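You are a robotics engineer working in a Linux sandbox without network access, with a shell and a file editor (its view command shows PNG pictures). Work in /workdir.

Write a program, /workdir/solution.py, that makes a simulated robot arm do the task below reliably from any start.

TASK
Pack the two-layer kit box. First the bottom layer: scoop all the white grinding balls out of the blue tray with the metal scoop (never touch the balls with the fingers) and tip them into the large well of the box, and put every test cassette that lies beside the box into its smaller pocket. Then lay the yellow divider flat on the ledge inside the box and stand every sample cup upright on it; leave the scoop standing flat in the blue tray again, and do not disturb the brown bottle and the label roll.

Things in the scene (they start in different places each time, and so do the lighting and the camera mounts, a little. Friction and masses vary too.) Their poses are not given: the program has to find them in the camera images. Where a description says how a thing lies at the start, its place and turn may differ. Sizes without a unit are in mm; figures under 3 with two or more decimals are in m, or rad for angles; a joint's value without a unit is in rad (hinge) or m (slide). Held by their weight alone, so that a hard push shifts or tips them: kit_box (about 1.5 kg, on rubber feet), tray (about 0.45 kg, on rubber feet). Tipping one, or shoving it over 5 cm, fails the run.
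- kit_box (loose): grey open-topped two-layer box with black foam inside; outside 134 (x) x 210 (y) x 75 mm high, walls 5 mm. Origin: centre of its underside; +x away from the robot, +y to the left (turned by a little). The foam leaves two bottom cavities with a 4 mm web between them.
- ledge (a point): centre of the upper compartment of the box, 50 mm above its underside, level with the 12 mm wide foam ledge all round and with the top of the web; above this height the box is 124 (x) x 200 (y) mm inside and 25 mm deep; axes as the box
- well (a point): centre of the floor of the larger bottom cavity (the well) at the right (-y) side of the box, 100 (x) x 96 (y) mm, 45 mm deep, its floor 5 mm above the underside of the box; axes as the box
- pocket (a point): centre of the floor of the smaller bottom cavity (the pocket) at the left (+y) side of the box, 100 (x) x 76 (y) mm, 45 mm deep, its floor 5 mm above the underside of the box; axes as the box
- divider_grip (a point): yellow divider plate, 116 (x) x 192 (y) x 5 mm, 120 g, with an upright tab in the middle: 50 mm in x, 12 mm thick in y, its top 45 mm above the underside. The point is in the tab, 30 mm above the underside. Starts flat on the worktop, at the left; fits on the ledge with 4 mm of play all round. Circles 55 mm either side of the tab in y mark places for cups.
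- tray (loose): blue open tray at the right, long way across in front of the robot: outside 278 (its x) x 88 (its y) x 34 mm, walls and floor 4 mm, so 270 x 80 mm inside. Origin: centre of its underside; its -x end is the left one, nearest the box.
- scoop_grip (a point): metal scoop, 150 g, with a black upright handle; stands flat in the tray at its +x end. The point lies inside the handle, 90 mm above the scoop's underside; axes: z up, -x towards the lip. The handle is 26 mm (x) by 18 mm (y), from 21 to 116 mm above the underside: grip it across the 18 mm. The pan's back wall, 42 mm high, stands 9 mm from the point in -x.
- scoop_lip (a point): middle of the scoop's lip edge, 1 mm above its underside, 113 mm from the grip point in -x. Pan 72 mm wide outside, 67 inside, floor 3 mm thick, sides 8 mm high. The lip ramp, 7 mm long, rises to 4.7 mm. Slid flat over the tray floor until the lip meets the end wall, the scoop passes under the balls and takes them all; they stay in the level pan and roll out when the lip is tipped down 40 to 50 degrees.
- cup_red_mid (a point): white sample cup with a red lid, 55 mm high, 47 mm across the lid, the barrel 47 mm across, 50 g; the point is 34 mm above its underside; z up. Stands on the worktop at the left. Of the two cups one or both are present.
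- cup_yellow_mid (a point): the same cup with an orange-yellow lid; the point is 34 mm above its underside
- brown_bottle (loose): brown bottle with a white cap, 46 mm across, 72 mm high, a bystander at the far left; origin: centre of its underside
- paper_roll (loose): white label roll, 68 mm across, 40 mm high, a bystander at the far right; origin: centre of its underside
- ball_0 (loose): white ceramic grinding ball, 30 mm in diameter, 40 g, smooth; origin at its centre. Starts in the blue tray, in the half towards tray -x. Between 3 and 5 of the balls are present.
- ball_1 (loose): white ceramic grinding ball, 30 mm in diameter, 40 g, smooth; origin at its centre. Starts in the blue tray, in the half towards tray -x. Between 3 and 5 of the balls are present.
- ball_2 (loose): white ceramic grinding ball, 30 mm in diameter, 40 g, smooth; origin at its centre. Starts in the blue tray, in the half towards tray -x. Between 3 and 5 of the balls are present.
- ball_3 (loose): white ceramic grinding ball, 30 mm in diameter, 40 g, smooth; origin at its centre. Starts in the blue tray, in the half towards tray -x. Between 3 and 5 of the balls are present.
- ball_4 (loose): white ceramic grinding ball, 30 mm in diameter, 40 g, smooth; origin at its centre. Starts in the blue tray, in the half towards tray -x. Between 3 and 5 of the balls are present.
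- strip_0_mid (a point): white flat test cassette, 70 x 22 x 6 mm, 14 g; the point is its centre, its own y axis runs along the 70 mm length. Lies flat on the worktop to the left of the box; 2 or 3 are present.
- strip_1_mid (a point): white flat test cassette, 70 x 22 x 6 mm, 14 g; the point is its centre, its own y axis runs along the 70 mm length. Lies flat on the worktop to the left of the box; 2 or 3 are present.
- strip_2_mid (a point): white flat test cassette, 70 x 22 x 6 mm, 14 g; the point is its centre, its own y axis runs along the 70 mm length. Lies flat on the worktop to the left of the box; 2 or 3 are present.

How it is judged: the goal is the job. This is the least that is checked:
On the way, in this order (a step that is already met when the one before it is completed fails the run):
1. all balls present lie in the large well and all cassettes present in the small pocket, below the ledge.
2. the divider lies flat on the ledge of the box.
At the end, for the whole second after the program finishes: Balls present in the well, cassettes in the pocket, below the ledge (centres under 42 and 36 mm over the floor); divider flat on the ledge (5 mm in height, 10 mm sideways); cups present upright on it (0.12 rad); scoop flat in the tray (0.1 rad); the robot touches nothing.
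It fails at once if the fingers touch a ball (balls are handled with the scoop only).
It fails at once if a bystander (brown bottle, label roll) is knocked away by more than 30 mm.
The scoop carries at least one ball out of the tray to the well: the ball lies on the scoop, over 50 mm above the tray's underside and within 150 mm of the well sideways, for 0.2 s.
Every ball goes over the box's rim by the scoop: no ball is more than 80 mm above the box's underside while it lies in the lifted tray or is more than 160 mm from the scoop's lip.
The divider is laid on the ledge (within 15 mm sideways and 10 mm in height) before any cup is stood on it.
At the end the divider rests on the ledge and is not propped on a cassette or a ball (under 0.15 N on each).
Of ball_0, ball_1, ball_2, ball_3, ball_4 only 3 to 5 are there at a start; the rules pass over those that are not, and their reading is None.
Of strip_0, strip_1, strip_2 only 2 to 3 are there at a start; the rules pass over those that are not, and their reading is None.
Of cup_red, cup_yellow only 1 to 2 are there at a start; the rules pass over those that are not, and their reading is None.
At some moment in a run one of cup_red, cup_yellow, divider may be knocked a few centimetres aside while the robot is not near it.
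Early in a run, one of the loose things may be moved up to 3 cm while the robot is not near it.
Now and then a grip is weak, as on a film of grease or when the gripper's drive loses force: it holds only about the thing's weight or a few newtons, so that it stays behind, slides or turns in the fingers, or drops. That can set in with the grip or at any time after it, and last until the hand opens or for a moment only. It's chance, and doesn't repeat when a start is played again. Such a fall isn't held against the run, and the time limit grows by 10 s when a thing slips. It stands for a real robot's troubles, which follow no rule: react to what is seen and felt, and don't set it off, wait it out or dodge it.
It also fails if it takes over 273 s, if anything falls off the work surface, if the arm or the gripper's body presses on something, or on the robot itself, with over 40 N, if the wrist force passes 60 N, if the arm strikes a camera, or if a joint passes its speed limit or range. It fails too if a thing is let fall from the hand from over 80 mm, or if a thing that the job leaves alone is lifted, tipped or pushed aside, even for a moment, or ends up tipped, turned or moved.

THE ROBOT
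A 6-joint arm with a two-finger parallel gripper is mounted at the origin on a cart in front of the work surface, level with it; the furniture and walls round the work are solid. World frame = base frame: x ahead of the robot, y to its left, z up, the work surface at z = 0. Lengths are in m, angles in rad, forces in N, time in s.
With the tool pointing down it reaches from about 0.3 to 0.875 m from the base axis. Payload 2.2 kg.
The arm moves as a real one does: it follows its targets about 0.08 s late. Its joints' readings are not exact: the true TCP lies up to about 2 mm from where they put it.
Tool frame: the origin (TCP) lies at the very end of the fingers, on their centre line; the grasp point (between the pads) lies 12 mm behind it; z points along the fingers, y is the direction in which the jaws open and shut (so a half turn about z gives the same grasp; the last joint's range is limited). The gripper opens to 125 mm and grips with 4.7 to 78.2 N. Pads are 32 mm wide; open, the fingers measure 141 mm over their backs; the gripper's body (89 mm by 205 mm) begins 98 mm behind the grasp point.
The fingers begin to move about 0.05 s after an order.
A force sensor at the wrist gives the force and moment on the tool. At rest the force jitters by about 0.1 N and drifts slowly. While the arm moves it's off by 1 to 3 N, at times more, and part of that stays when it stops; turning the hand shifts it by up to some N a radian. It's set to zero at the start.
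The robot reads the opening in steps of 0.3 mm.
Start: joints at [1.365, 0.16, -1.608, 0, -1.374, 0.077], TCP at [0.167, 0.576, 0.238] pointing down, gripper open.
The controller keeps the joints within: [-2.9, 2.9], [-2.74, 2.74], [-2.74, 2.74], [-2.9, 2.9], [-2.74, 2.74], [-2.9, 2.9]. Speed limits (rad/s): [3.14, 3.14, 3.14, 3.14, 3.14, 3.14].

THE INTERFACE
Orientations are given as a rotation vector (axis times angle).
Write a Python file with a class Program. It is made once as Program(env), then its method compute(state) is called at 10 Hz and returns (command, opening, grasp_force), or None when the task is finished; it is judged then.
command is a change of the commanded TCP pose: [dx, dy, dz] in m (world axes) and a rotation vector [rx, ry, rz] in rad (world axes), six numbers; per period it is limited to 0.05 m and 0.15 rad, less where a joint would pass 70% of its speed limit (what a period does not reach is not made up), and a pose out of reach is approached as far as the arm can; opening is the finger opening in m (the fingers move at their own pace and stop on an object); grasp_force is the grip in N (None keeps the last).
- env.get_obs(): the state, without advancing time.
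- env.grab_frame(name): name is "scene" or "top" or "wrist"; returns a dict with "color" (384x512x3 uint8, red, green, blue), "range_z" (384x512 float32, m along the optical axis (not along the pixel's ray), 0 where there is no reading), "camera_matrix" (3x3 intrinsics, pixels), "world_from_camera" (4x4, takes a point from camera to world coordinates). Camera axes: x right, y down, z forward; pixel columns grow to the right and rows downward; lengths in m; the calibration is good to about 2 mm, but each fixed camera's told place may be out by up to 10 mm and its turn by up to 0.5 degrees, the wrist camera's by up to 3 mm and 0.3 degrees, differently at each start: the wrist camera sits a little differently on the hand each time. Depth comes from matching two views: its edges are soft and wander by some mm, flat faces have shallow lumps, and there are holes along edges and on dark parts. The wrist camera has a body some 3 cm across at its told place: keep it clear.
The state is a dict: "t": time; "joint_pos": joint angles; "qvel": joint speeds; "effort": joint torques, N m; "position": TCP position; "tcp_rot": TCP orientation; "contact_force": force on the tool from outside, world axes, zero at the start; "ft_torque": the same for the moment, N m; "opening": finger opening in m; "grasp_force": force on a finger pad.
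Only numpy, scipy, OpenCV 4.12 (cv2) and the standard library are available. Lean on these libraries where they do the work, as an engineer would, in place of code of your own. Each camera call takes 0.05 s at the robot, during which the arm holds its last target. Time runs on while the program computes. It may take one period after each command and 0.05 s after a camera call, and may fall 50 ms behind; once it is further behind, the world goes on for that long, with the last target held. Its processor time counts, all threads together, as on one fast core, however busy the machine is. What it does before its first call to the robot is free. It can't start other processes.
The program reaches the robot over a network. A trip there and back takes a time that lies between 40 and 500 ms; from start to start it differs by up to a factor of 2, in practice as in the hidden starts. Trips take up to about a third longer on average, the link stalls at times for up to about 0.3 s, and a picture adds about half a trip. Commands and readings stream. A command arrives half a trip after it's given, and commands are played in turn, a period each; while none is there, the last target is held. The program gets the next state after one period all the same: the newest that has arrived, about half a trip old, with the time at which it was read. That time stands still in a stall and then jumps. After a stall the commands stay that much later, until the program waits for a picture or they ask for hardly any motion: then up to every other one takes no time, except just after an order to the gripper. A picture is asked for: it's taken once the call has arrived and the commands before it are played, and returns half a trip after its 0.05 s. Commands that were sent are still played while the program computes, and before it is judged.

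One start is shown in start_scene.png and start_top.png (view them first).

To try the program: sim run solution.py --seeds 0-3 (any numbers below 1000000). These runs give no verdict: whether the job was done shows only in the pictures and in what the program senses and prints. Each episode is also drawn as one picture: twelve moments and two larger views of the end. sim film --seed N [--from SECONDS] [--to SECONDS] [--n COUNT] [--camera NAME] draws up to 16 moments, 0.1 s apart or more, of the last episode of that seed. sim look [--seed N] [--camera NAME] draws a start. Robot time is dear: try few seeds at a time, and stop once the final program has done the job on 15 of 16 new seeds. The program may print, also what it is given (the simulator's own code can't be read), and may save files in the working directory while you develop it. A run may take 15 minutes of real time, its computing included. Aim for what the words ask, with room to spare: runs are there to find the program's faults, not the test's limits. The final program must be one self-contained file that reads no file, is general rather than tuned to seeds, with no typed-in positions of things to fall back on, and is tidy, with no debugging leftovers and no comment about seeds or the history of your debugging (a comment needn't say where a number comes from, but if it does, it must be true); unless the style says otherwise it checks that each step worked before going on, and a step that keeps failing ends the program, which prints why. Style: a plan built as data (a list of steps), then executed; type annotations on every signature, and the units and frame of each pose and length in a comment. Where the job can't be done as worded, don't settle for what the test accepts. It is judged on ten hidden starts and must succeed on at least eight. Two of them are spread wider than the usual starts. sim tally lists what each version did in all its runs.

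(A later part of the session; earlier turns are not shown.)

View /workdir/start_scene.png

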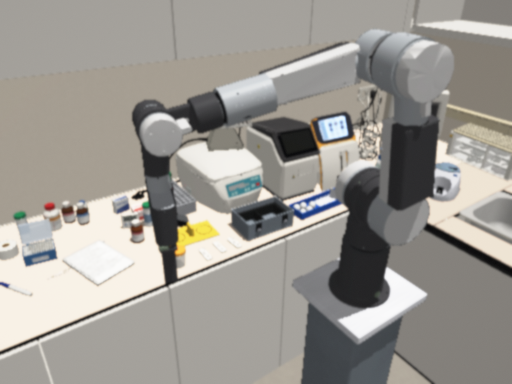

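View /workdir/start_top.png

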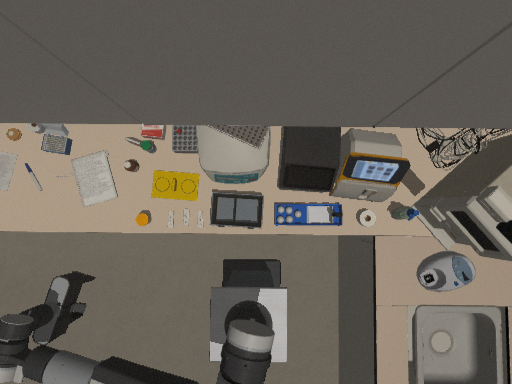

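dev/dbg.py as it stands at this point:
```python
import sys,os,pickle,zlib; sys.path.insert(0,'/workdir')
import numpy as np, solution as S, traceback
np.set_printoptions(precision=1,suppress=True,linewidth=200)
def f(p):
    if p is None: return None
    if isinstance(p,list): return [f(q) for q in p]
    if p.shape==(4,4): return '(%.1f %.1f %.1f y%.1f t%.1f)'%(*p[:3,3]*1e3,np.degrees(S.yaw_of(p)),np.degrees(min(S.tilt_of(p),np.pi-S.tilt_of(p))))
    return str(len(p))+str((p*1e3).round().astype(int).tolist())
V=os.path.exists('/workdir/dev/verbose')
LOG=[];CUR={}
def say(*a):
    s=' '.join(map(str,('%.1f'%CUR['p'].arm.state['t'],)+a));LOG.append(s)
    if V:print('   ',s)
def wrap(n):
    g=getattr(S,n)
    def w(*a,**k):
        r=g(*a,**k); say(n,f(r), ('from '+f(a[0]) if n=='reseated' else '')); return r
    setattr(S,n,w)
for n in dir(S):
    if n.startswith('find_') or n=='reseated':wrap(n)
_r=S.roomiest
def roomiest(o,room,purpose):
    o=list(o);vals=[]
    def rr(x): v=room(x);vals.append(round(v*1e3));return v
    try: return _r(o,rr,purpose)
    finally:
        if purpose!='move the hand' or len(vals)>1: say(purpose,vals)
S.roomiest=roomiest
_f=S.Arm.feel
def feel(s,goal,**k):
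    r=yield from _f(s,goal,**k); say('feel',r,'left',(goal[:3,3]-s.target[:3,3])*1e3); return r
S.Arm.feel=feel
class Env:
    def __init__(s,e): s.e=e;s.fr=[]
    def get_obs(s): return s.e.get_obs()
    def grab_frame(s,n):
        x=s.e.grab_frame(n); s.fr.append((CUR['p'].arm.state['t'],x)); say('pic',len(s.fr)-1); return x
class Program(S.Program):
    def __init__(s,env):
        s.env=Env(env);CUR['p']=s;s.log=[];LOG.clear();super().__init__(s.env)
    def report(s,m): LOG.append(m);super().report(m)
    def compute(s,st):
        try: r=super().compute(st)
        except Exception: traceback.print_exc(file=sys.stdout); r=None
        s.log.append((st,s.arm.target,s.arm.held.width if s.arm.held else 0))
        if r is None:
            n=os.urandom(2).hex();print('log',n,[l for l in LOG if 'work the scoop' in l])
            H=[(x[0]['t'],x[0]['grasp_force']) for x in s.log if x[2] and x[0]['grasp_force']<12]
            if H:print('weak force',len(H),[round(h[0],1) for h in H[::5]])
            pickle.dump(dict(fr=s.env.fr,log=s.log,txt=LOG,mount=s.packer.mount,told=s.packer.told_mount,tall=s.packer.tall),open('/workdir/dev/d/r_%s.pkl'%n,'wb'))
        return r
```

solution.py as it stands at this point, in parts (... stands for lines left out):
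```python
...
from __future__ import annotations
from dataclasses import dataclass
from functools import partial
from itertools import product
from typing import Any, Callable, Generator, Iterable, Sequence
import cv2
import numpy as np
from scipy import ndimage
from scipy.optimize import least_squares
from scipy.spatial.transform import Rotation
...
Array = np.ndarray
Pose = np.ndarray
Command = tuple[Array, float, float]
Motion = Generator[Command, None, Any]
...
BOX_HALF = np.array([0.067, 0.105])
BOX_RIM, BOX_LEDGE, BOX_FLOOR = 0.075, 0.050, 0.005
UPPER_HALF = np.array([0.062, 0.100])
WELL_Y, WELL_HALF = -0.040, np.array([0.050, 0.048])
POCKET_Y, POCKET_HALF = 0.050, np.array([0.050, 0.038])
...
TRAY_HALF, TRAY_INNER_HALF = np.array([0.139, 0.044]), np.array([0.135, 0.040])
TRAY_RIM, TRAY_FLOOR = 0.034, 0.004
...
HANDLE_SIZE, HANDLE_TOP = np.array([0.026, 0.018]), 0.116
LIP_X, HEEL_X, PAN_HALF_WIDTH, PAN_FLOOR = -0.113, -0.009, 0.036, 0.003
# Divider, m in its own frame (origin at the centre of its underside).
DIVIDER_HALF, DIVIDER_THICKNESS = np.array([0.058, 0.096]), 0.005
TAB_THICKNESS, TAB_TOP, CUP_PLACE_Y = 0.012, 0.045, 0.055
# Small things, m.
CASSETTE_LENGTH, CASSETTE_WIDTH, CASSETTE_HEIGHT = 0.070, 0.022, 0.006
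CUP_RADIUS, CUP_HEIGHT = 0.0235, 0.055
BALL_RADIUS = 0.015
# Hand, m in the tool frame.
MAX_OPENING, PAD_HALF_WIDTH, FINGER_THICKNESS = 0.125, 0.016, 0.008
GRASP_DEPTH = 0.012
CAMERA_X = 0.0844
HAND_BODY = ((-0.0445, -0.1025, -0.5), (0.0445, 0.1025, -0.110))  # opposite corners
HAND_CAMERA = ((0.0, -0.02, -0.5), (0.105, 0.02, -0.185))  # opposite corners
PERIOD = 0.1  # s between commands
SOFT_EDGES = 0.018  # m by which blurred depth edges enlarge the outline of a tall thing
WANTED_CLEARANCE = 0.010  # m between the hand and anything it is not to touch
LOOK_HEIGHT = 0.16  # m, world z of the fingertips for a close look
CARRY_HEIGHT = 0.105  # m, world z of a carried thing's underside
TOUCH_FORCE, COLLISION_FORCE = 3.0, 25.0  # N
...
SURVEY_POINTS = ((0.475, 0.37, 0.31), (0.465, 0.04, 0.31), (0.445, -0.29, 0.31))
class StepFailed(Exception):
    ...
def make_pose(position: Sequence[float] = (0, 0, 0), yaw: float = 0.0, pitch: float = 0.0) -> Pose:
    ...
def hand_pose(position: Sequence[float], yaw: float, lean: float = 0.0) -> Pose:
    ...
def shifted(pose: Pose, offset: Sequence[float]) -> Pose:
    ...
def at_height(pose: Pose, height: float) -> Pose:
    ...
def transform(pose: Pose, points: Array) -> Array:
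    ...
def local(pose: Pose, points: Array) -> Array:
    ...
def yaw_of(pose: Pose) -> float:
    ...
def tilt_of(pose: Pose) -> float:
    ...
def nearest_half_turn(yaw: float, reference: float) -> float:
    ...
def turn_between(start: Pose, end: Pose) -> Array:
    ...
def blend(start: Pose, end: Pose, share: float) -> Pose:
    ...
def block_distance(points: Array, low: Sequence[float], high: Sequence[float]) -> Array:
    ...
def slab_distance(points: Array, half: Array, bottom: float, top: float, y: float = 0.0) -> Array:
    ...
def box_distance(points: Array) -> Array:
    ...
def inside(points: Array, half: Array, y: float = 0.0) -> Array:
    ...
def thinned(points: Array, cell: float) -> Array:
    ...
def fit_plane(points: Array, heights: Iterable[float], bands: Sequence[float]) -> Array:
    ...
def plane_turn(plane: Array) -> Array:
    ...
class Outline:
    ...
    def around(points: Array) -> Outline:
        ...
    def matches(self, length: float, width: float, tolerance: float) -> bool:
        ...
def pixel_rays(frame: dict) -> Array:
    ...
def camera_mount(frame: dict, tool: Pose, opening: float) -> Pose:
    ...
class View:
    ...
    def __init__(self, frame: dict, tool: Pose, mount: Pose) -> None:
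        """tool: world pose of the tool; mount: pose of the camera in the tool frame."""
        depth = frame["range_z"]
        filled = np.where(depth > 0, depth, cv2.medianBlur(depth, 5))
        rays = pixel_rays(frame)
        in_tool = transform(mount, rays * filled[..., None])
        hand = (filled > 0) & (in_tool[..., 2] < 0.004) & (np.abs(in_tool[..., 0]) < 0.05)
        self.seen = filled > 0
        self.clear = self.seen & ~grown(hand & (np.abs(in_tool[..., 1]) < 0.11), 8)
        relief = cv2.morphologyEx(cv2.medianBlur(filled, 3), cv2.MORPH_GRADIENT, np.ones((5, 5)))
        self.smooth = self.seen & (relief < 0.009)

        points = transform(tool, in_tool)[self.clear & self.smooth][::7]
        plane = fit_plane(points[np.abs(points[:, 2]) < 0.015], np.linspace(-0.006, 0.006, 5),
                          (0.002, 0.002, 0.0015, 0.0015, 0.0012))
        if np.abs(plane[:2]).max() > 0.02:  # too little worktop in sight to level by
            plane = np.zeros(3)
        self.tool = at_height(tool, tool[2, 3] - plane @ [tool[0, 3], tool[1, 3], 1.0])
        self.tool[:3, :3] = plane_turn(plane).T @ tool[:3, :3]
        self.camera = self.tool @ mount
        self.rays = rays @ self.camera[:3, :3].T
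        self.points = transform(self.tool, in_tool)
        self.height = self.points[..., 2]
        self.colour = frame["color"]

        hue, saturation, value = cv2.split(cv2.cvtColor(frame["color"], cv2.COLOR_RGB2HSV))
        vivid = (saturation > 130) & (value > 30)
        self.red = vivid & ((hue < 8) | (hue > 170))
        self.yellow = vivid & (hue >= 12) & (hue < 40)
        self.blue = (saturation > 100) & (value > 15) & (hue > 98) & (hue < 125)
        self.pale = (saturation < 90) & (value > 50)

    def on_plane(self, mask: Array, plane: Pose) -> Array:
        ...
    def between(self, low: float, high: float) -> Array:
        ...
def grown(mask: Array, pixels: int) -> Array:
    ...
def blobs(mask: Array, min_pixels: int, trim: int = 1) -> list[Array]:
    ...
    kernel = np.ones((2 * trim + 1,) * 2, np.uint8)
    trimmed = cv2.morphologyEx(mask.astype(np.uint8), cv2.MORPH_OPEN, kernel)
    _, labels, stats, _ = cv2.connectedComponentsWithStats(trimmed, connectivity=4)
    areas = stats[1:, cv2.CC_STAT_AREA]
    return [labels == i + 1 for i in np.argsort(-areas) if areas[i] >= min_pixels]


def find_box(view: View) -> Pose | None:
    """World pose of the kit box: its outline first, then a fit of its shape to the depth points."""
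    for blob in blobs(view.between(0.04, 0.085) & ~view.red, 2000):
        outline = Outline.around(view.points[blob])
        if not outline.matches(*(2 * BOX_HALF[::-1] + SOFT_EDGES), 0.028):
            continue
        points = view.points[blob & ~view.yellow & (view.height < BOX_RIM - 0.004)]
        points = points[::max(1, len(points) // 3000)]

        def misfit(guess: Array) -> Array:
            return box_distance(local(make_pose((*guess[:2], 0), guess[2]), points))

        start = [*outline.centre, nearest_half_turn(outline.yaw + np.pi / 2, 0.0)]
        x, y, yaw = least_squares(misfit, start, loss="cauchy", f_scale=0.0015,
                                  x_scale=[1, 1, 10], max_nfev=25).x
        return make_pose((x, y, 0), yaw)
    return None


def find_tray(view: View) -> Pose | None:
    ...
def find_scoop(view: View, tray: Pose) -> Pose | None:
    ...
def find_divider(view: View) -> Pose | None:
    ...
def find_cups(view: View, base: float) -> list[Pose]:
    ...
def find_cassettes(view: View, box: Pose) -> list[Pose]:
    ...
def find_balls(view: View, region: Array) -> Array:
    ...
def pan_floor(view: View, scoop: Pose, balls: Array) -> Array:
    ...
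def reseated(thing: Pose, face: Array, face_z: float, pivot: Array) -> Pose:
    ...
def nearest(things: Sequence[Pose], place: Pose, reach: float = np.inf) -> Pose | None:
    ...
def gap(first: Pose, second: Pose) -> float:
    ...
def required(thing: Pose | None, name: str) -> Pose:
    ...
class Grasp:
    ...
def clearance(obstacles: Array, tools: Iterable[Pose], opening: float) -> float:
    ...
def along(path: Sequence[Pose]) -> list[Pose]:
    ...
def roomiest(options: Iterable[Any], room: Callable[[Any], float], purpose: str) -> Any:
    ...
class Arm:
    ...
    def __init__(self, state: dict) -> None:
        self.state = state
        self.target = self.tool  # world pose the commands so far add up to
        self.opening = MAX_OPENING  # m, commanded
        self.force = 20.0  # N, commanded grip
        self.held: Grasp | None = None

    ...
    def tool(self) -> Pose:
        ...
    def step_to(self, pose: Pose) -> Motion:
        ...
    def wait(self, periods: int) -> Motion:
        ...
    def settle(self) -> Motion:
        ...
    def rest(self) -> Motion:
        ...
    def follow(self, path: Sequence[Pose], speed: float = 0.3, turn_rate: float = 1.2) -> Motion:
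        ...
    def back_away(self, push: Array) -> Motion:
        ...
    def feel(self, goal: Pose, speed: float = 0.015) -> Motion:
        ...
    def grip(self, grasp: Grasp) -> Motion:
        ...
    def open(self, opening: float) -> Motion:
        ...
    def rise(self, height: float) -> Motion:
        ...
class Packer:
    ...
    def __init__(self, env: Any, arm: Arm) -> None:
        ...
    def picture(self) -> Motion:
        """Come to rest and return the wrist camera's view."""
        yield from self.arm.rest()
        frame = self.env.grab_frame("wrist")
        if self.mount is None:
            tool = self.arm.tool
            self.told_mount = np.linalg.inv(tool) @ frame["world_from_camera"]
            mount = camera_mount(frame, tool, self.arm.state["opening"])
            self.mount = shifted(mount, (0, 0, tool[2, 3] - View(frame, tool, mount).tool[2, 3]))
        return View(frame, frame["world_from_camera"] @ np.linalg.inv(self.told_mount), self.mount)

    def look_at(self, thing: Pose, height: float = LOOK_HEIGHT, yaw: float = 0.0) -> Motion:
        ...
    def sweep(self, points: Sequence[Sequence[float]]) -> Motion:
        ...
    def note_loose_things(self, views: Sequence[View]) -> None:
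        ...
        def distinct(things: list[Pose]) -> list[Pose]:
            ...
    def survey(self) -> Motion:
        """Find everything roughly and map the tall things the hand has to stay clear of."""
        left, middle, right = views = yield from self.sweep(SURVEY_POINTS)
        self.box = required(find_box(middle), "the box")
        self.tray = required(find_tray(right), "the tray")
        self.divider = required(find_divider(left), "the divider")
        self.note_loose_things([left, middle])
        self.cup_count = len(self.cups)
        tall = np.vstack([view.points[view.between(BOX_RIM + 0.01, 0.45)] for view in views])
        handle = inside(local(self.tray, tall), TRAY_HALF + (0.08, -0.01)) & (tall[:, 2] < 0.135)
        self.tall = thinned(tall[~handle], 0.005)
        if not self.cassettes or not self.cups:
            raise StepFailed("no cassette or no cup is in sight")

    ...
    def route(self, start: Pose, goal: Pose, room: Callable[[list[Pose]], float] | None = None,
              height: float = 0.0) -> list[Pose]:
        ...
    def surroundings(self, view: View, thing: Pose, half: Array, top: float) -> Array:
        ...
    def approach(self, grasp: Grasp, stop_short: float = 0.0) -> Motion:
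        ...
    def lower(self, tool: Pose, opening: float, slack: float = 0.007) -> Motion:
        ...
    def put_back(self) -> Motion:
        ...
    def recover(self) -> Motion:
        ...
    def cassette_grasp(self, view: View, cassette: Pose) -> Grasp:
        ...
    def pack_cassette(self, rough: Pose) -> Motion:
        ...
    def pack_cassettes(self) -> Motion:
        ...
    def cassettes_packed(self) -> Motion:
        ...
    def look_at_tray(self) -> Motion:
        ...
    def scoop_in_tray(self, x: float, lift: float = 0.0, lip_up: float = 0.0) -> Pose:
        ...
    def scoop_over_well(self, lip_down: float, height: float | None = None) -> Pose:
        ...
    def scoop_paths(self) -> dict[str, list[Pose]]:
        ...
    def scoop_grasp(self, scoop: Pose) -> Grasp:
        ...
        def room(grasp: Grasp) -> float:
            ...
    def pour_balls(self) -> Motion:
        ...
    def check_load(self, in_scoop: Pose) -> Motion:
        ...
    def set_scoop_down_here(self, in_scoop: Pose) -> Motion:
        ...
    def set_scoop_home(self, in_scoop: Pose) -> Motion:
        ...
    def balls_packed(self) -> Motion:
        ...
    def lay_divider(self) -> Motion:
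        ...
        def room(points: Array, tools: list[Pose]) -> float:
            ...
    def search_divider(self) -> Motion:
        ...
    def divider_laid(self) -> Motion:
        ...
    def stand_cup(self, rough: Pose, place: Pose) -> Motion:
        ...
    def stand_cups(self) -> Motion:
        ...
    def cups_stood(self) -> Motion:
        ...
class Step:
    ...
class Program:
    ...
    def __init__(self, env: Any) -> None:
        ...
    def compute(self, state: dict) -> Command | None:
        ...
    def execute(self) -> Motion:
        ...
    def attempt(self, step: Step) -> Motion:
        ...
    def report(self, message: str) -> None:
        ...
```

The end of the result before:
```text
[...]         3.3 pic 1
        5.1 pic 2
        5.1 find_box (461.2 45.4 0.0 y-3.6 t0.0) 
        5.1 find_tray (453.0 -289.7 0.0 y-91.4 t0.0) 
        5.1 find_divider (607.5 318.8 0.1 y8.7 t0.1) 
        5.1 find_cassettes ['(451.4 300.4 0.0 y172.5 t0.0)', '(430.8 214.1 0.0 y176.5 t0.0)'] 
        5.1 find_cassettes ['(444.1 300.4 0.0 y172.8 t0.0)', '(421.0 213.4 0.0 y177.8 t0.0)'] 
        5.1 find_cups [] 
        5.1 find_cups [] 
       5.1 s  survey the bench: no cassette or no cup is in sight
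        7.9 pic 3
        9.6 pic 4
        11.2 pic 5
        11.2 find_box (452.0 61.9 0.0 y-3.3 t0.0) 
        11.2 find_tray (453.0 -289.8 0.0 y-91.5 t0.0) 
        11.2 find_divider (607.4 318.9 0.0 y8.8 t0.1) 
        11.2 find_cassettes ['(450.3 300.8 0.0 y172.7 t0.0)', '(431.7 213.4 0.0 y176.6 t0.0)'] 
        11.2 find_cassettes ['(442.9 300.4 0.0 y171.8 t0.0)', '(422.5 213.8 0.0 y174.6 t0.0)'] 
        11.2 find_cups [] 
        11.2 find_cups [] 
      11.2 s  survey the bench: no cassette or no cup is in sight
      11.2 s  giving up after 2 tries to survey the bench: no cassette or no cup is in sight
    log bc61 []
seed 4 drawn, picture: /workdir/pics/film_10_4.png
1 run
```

```bash
cd /workdir; cat > dev/sh.py <<'E'
import sys,pickle; sys.path.insert(0,'/workdir')
from solution import *
np.set_printoptions(precision=1,suppress=True,linewidth=200)
def load(n): return pickle.load(open('/workdir/dev/d/r_%s.pkl'%n,'rb'))
def view(D,i):
    f=D['fr'][i][1]; return View(f,f['world_from_camera']@np.linalg.inv(D['told']),D['mount'])
if __name__=='__main__':
    D=load(sys.argv[1]);T=[]
    for i in map(int,sys.argv[2:]):
        v=view(D,i)
        h=cv2.applyColorMap(np.clip((v.height+.01)/.14*255,0,255).astype('u1'),cv2.COLORMAP_TURBO);h[~v.smooth]//=2;h[~v.clear]=0
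        c=v.colour[...,::-1].copy();cv2.putText(c,'%d t=%.1f'%(i,D['fr'][i][0]),(5,375),0,.6,(0,255,255))
        T.append(np.hstack([c,h]))
    if len(T)%2:T.append(T[0]*0)
    cv2.imwrite('/workdir/dev/a.png',np.vstack([np.hstack(T[i:i+2]) for i in range(0,len(T),2)]))
E
python3 dev/sh.py bc61 0 1 2 3; cd dev; python3 -c "
from sh import *
D=load('bc61');v=view(D,0)
hsv=cv2.cvtColor(v.colour,cv2.COLOR_RGB2HSV)
for b in blobs(v.between(.046,.064),100,2): print(b.sum(),np.median(hsv[b],0),Outline.around(v.on_plane(b,make_pose((0,0,.055)))),np.percentile(v.height[b],70))"
```

View /workdir/dev/a.png

```text
1021 [30. 12. 40.] Outline(centre=array([0.4, 0.1]), yaw=1.519353908230599, length=0.16260768127441405, width=0.018851222991943358) 0.052716983114219296
460 [30. 16. 47.] Outline(centre=array([0.5, 0.1]), yaw=1.4575323519499357, length=0.10627091979980469, width=0.01391652488708496) 0.052748913604231444
253 [ 11. 174.  70.] Outline(centre=array([0.6, 0.5]), yaw=2.702379066607854, length=0.04082829666137695, width=0.018860559463500976) 0.06060622165066888
173 [40.  9. 58.] Outline(centre=array([0.5, 0.1]), yaw=3.091825762825319, length=0.04402840805053711, width=0.009589325904846192) 0.05773390130298035
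106 [40.  9. 54.] Outline(centre=array([0.4, 0.2]), yaw=0.003679056917329264, length=0.028805408477783203, width=0.008672618865966797) 0.05823071266139973
```

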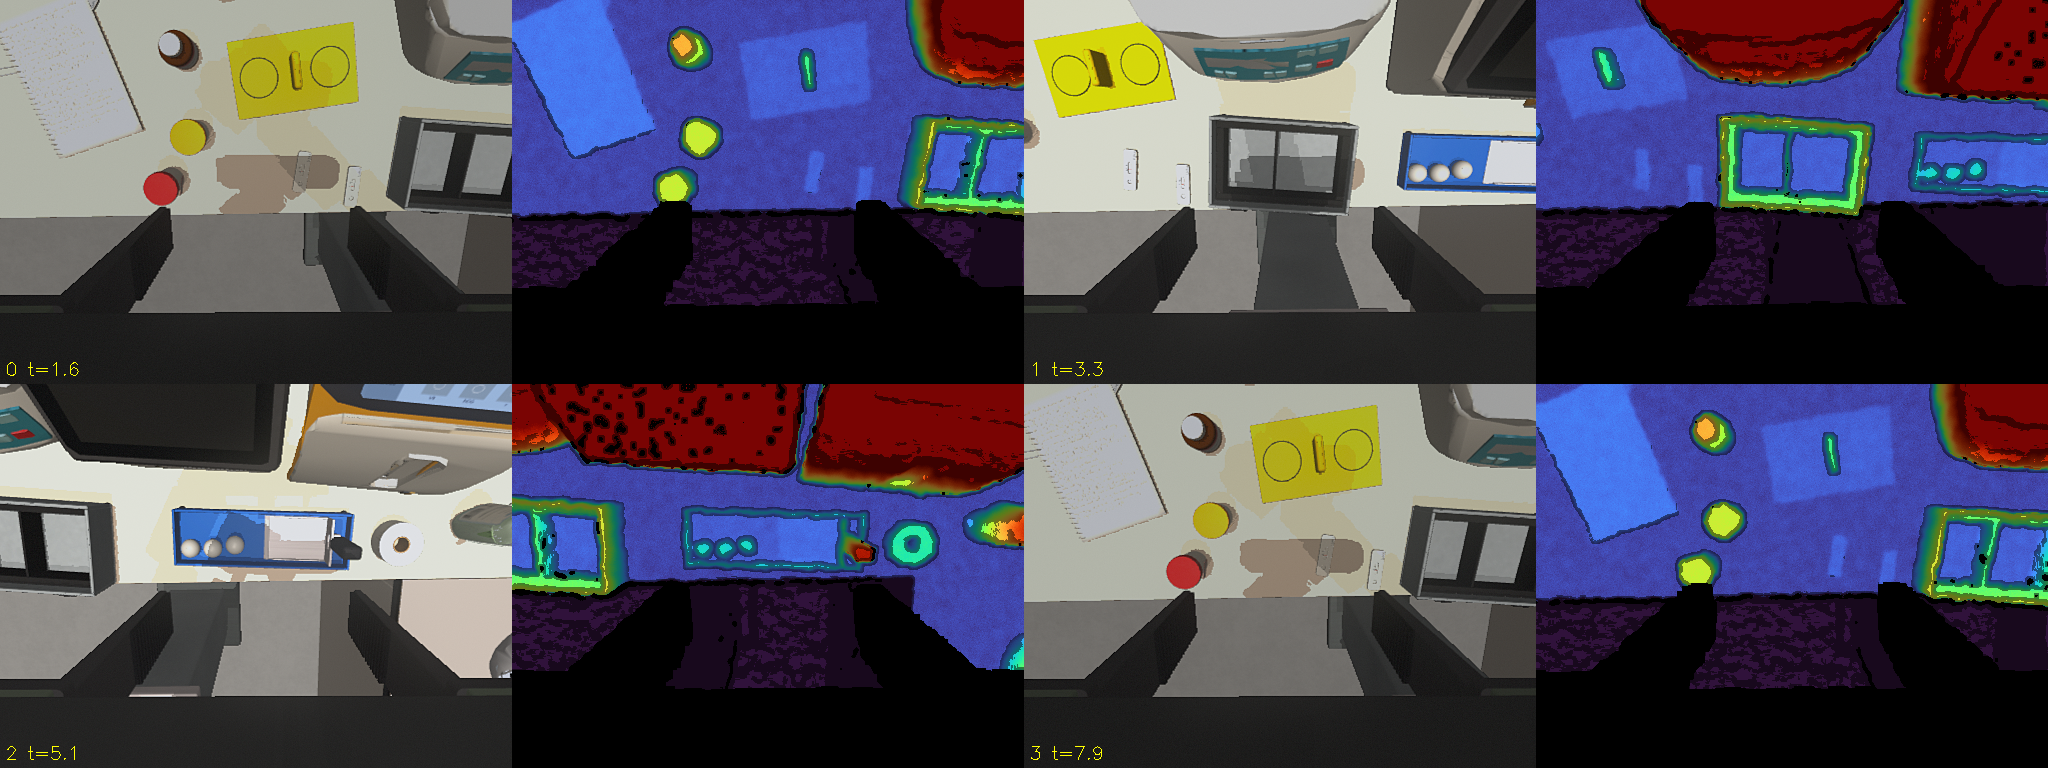

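```bash
cd /workdir/dev; python3 -c "
from sh import *
D=load('bc61')
for i in range(6):
  v=view(D,i);print(v.camera[:3,3]*1e3,v.tool[:3,3]*1e3,turn_between(hand_pose((0,0,0),0),v.tool)*1e3)
  m=v.between(-.003,.003)&v.smooth
  P=v.points[m]
  print([(round(y,2),round(np.percentile(P[abs(P[:,1]-y)<.01,0],1)*1e3)) for y in np.arange(-.6,.7,.1).tolist() if (abs(P[:,1]-y)<.01).sum()>100])
v=view(D,0)
for b in blobs((v.red|v.yellow)&v.between(.03,.1),100,2): print(b.sum(),Outline.around(v.points[b]),np.percentile(v.height[b],[30,50,70,90])*1e3)
"
```

```text
[561.8 370.  519. ] [476.  369.7 310.6] [1.2 2.9 0. ]
[(-0.0, 492), (0.1, 545), (0.2, 406), (0.3, 386), (0.4, 386), (0.5, 383), (0.6, 380)]
[550.9  39.6 519.3] [465.9  39.9 310.6] [ 3.9 -1.1 -0. ]
[(-0.3, 395), (-0.2, 390), (-0.1, 391), (-0.0, 531), (0.1, 460), (0.2, 390), (0.3, 380), (0.4, 380)]
[ 530.4 -289.9  517.2] [ 445.2 -289.1  308.6] [ 6.6 -0.2  1. ]
[(-0.6, 270), (-0.5, 389), (-0.4, 384), (-0.3, 382), (-0.2, 383), (-0.1, 381), (-0.0, 512), (0.1, 518)]
[561.  369.1 518.3] [475.1 368.7 310. ] [ 0.8  3.3 -0.4]
[(-0.0, 453), (0.1, 453), (0.2, 409), (0.3, 386), (0.4, 385), (0.5, 382), (0.6, 378)]
[550.8  38.6 519.7] [465.8  39.4 311. ] [ 5.6 -1.3 -1.8]
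[(-0.3, 392), (-0.2, 389), (-0.1, 391), (-0.0, 479), (0.1, 443), (0.2, 393), (0.3, 382), (0.4, 381)]
[ 530.  -290.2  516.9] [ 444.7 -289.4  308.4] [6.4 0.5 0.3]
[(-0.6, 272), (-0.5, 389), (-0.4, 387), (-0.3, 383), (-0.2, 381), (-0.1, 382), (-0.0, 513), (0.1, 517)]
1010 Outline(centre=array([0.5, 0.5]), yaw=2.3386701578503235, length=0.05193754577636719, width=0.04913954544067383) [67.2 67.9 68.6 69.3]
824 Outline(centre=array([0.4, 0.5]), yaw=1.5929742751481006, length=0.060904769897460936, width=0.043770450592041016) [66.7 67.6 68.2 69. ]
287 Outline(centre=array([0.6, 0.3]), yaw=0.1258304999226634, length=0.047355564117431644, width=0.01332280445098877) [40.2 42.8 44.1 45.4]
```

```bash
cd /workdir/dev; cat > t5.py <<'E'
from sh import *
import glob
def tp(st):
    T=make_pose(st['position']);T[:3,:3]=Rotation.from_rotvec(st['tcp_rot']).as_matrix();return T
def edge(v):
    top=v.between(-.004,.004); void=v.clear&(v.height<-.1)
    m=top&grown(void,7)&~grown(v.between(.01,1),10)&~ndimage.binary_erosion(ndimage.binary_closing(top,iterations=2),border_value=1)
    P=v.points[m];P=P[(P[:,0]>.36)&(P[:,0]<.41)]
    y0=v.camera[1,3]
    if len(P)<50:return None
    r=least_squares(lambda c:P[:,0]-c[0]-c[1]*(P[:,1]-y0),[.385,0],loss='cauchy',f_scale=.001)
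    return np.r_[y0,r.x,np.ptp(P[:,1])]*1e3
for fn in sorted(glob.glob('d/s_*.pkl')):
    fr,log=pickle.load(open(fn,'rb'));print(fn)
    m=camera_mount(fr[1][1],tp(fr[1][2]),.125)
    for i in range(1,8): print(i,edge(View(fr[i][1],tp(fr[i][2]),m)))
D=load('bc61')
for i in range(6):print(edge(view(D,i)))
E
python3 t5.py
```

```text
d/s_2e8642.pkl
1 None
2 [380.6 378.4 -22.6 595. ]
3 [300.8 378.  -24.4 409.9]
4 [ 29.6 378.5 -24.7 628.2]
5 [-280.   379.2  -21.6  456.2]
6 [-276.3  376.6  -24.5  359.4]
7 [ 53.6 379.6  -9.7 154.3]
d/s_32ff20.pkl
1 None
2 [379.3 378.7 -23.4 609.7]
3 [299.2 377.8 -23.  472. ]
4 [ 28.3 378.1 -22.  490.6]
5 [-281.4  378.9  -20.2  419.6]
6 [-276.3  376.4  -28.   341.2]
7 [ 53.5 376.4 -22.3 306.7]
d/s_aff0e0.pkl
1 None
2 [381.6 377.8 -21.3 630.3]
3 [301.4 377.4 -21.7 531.3]
4 [ 30.4 378.2 -21.9 616.2]
5 [-279.2  378.9  -16.6  538.2]
6 [-276.2  376.6  -28.7  356.8]
7 [ 53.7 376.6 -26.8 422.2]
d/s_e89e40.pkl
1 None
2 [380.7 378.5 -18.7 578.4]
3 [300.6 377.3 -19.2 428.9]
4 [ 29.6 378.2 -19.4 621.9]
5 [-280.   379.1  -14.3  435.5]
6 [-277.9  377.5  -18.4  352.6]
7 [ 52.1 377.3 -20.9 136.7]
[370.  380.3 -21.6 607.9]
[ 39.6 381.1 -19.4 855.2]
[-289.9  378.9  -24.   454.3]
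[369.1 380.3 -23.  601.4]
[ 38.6 381.  -21.6 740.4]
[-290.2  379.9  -16.1  457.1]
```

```bash
cd /workdir; python3 - <<'E'
s=open('solution.py').read()
def rep(a,b,n=1):
    global s
    assert s.count(a)>=1,a
    s=s.replace(a,b)
rep("CUP_RADIUS, CUP_HEIGHT = 0.0235, 0.055","CUP_RADIUS, CUP_HEIGHT = 0.0235, 0.068  # the height is to the top of the lid, as the camera reads it")
rep('''def find_box(''','''def hand_twist(views: Sequence[View]) -> float:
    """Angle (rad, about tool z) by which the hand is turned from where the joints put it.

    The bench's straight front edge is fitted across views taken along it; what slant is left
    within each view is the hand's.
    """
    rows = []
    for view in views:
        top = view.between(-0.004, 0.004)
        border = top & ~ndimage.binary_erosion(ndimage.binary_closing(top, iterations=2), border_value=1)
        edge = border & grown(view.between(-2.0, -0.1), 7) & ~grown(view.between(0.01, 1.0), 10)
        x, y = view.points[edge][:, :2].T
        rows.append(np.c_[x, np.ones_like(y), y, y - view.camera[1, 3]])
    if sum(len(row) > 50 for row in rows) < 2:
        raise StepFailed("the edge of the bench is not in sight")
    x, design = np.hsplit(np.vstack(rows), [1])
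    fit = least_squares(lambda line: design @ line - x[:, 0], [np.median(x), 0, 0],
                        loss="cauchy", f_scale=0.0015)
    return float(-fit.x[2])


def find_box(''')
rep('''        self.state = state
        self.target''','''        self.state = state
        self.twist = np.eye(4)  # true tool pose in the frame of the tool pose that is read
        self.target''')
rep('''as_matrix()
        return pose

    def step_to''','''as_matrix()
        return pose @ self.twist

    def correct_twist(self, angle: float) -> None:
        """Take the hand to be turned by a further angle (rad, about tool z) from its readings."""
        self.twist, self.target = self.twist @ make_pose(yaw=angle), self.target @ make_pose(yaw=angle)

    def step_to''')
rep('''        """tool: world pose of the tool; mount: pose of the camera in the tool frame."""
''','''        """tool: world pose of the tool; mount: pose of the camera in the tool frame."""
        self.frame = frame
''')
rep('''        return View(frame, frame["world_from_camera"] @ np.linalg.inv(self.told_mount), self.mount)
''','''        return self.view_of(frame)

    def view_of(self, frame: dict) -> View:
        """A wrist picture, placed in the world with the corrections known so far."""
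        tool = frame["world_from_camera"] @ np.linalg.inv(self.told_mount) @ self.arm.twist
        return View(frame, tool, self.mount)
''')
rep('''        left, middle, right = views = yield from self.sweep(SURVEY_POINTS)
''','''        views = yield from self.sweep(SURVEY_POINTS)
        self.arm.correct_twist(hand_twist(views))
        left, middle, right = views = [self.view_of(view.frame) for view in views]
''')
open('solution.py','w').write(s)
E
sed -i "s/told=s.packer.told_mount,/told=s.packer.told_mount,twist=s.arm.twist,/; s/print('log',n,/print('log',n,'twist',round(S.yaw_of(s.arm.twist),4),/" dev/dbg.py
sed -i "s/inv(D\['told'\]),/inv(D['told'])@D.get('twist',np.eye(4)),/" dev/sh.py
sim run dev/dbg.py --seeds 4
```

```text
seed 4: ran (85.86 s, 0.67 s of it while the program computed)
  peaks (forces smoothed over 0.04 s; joint_speed as a share of its limit): {'wrist_N': 25.99, 'joint_speed': 0.3}
  printed:
        1.6 pic 0
        3.3 pic 1
        4.9 pic 2
        4.9 find_box (461.1 45.3 0.0 y-4.7 t0.0) 
        4.9 find_tray (452.9 -290.0 0.0 y-92.6 t0.0) 
        4.9 find_divider (606.4 316.0 0.1 y7.5 t0.1) 
        4.9 find_cassettes ['(449.9 301.0 0.0 y171.3 t0.0)', '(427.4 215.1 0.0 y175.3 t0.0)'] 
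        4.9 find_cassettes ['(449.0 300.1 0.0 y171.3 t0.0)', '(426.9 214.3 0.0 y175.9 t0.0)'] 
        4.9 find_cups ['(443.7 518.5 0.3 y0.0 t0.0)', '(516.2 474.0 0.6 y0.0 t0.0)'] 
        4.9 find_cups [] 
       4.9 s  done: survey the bench
        8.1 pic 3
        8.1 find_cassettes ['(450.6 300.4 0.0 y171.9 t0.0)', '(423.5 214.4 0.0 y176.5 t0.0)'] 
        8.1 grip a cassette [19]
        11.2 feel True left [ 0.   0.  -5.3]
        13.4 pic 4
        13.4 find_box (452.6 61.9 0.0 y-4.8 t0.0) 
        16.7 feel True left [ 0.   0.  -3.2]
        19.0 pic 5
        19.0 find_cassettes ['(449.7 301.0 0.0 y169.2 t0.0)'] 
        19.0 grip a cassette [43]
        22.2 feel True left [ 0.   0.  -5.3]
        24.7 pic 6
        24.7 find_box (452.3 61.5 0.0 y-4.5 t0.0) 
        27.8 feel True left [ 0.   0.  -4.5]
        30.2 pic 7
        32.4 pic 8
        32.4 find_box (452.9 61.4 0.0 y-4.7 t0.0) 
        32.4 find_cassettes [] 
        32.4 find_cassettes [] 
        32.4 find_cups [] 
        32.4 find_cups ['(441.6 518.3 0.3 y0.0 t0.0)', '(515.9 472.5 0.7 y0.0 t0.0)'] 
      32.4 s  done: put the cassettes into the pocket
        34.5 pic 9
        34.5 find_tray (452.0 -289.9 0.0 y-92.5 t0.0) 
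        34.5 find_scoop (446.4 -404.6 4.0 y-92.5 t0.0) 
        34.5 find_balls 4[[443, -247, 19], [446, -406, 107], [438, -174, 19], [438, -210, 19]] 
        34.5 reseated (446.4 -404.6 4.3 y-92.5 t0.1) from (446.4 -404.6 4.0 y-92.5 t0.0)
        35.6 pic 10
        35.6 find_scoop (446.4 -407.6 4.0 y-92.5 t0.0) 
        35.6 work the scoop [-9, -9, 17]
        42.6 feel True left [0.  0.6 0. ]
        43.7 pic 11
        43.7 find_balls 2[[476, -247, 34], [455, -226, 37]] 
        53.7 pic 12
        53.7 reseated (446.6 -396.3 74.3 y-92.5 t0.4) from (447.1 -396.3 73.3 y-92.5 t0.4)
        57.1 feel True left [ 0.   0.  -4.1]
        59.1 pic 13
        59.1 find_tray (452.3 -285.9 0.0 y-92.4 t0.0) 
        59.1 find_scoop (448.6 -395.6 4.0 y-92.4 t0.0) 
        59.1 find_balls 0[] 
        59.1 reseated (448.6 -395.6 4.3 y-92.4 t0.1) from (448.6 -395.6 4.0 y-92.4 t0.0)
        61.0 pic 14
        61.0 find_box (453.2 61.5 0.0 y-4.8 t0.0) 
        61.0 find_balls 3[[467, -13, 20], [436, -8, 20], [420, 55, 20]] 
      61.0 s  scoop the balls into the well: the tray is empty but 3 of 4 balls lie in the well
        62.9 pic 15
        62.9 find_tray (452.2 -285.9 0.0 y-92.4 t0.0) 
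        62.9 find_scoop (448.8 -394.9 4.0 y-92.4 t0.0) 
        62.9 find_balls 1[[447, -399, 107]] 
        62.9 reseated (448.8 -394.9 4.4 y-92.4 t0.1) from (448.8 -394.9 4.0 y-92.4 t0.0)
        64.0 pic 16
        64.0 find_scoop (448.4 -398.7 4.0 y-92.4 t0.0) 
        64.0 work the scoop [-10, -10, 17]
        70.7 feel True left [0.1 2.1 0. ]
        71.9 pic 17
        71.9 find_balls 0[] 
      74.5 s  scoop the balls into the well: the scoop came up empty
        75.5 pic 18
        75.5 find_tray (452.6 -283.9 0.0 y-92.4 t0.0) 
        75.5 find_scoop (452.5 -269.1 4.0 y-92.4 t0.0) 
        75.5 find_balls 0[] 
        75.5 reseated (452.5 -269.1 4.5 y-92.4 t0.1) from (452.5 -269.1 4.0 y-92.4 t0.0)
        77.3 pic 19
        77.3 find_box (452.9 61.4 0.0 y-4.7 t0.0) 
        77.3 find_balls 3[[466, -13, 20], [435, -9, 20], [421, 55, 20]] 
      77.3 s  scoop the balls into the well: the tray is empty but 3 of 4 balls lie in the well
        79.2 pic 20
        79.2 find_tray (452.5 -283.9 0.0 y-92.4 t0.0) 
        79.2 find_scoop (452.2 -269.6 4.0 y-92.4 t0.0) 
        79.2 find_balls 0[] 
        79.2 reseated (452.2 -269.6 4.5 y-92.4 t0.1) from (452.2 -269.6 4.0 y-92.4 t0.0)
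        79.9 pic 21
        79.9 find_tray (452.5 -283.9 0.0 y-92.4 t0.0) 
        79.9 find_scoop (453.5 -268.9 4.0 y-92.4 t0.0) 
        79.9 find_balls 0[] 
        79.9 reseated (453.5 -268.9 4.3 y-92.4 t0.3) from (453.5 -268.9 4.0 y-92.4 t0.0)
        81.8 pic 22
        81.8 find_box (453.2 61.3 0.0 y-4.7 t0.0) 
        81.8 find_balls 3[[467, -13, 20], [435, -9, 21], [420, 55, 20]] 
      81.8 s  scoop the balls into the well: the tray is empty but 3 of 4 balls lie in the well
        83.6 pic 23
        83.6 find_tray (452.4 -283.9 0.0 y-92.4 t0.0) 
        83.6 find_scoop (452.5 -268.2 4.0 y-92.4 t0.0) 
        83.6 find_balls 0[] 
        83.6 reseated (452.5 -268.2 4.5 y-92.4 t0.2) from (452.5 -268.2 4.0 y-92.4 t0.0)
        84.3 pic 24
        84.3 find_tray (452.6 -283.8 0.0 y-92.4 t0.0) 
        84.3 find_scoop (452.0 -268.3 4.0 y-92.4 t0.0) 
        84.3 find_balls 1[[453, -271, 107]] 
        84.3 reseated (452.0 -268.3 4.3 y-92.4 t0.1) from (452.0 -268.3 4.0 y-92.4 t0.0)
      84.3 s  scoop the balls into the well: its check did not pass
      84.3 s  giving up after 4 tries to scoop the balls into the well: its check did not pass
    log fb8a twist 0.0214 ['35.6 work the scoop [-9, -9, 17]', '64.0 work the scoop [-10, -10, 17]']
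seed 4 drawn, picture: /workdir/pics/film_11_4.png
1 run
```

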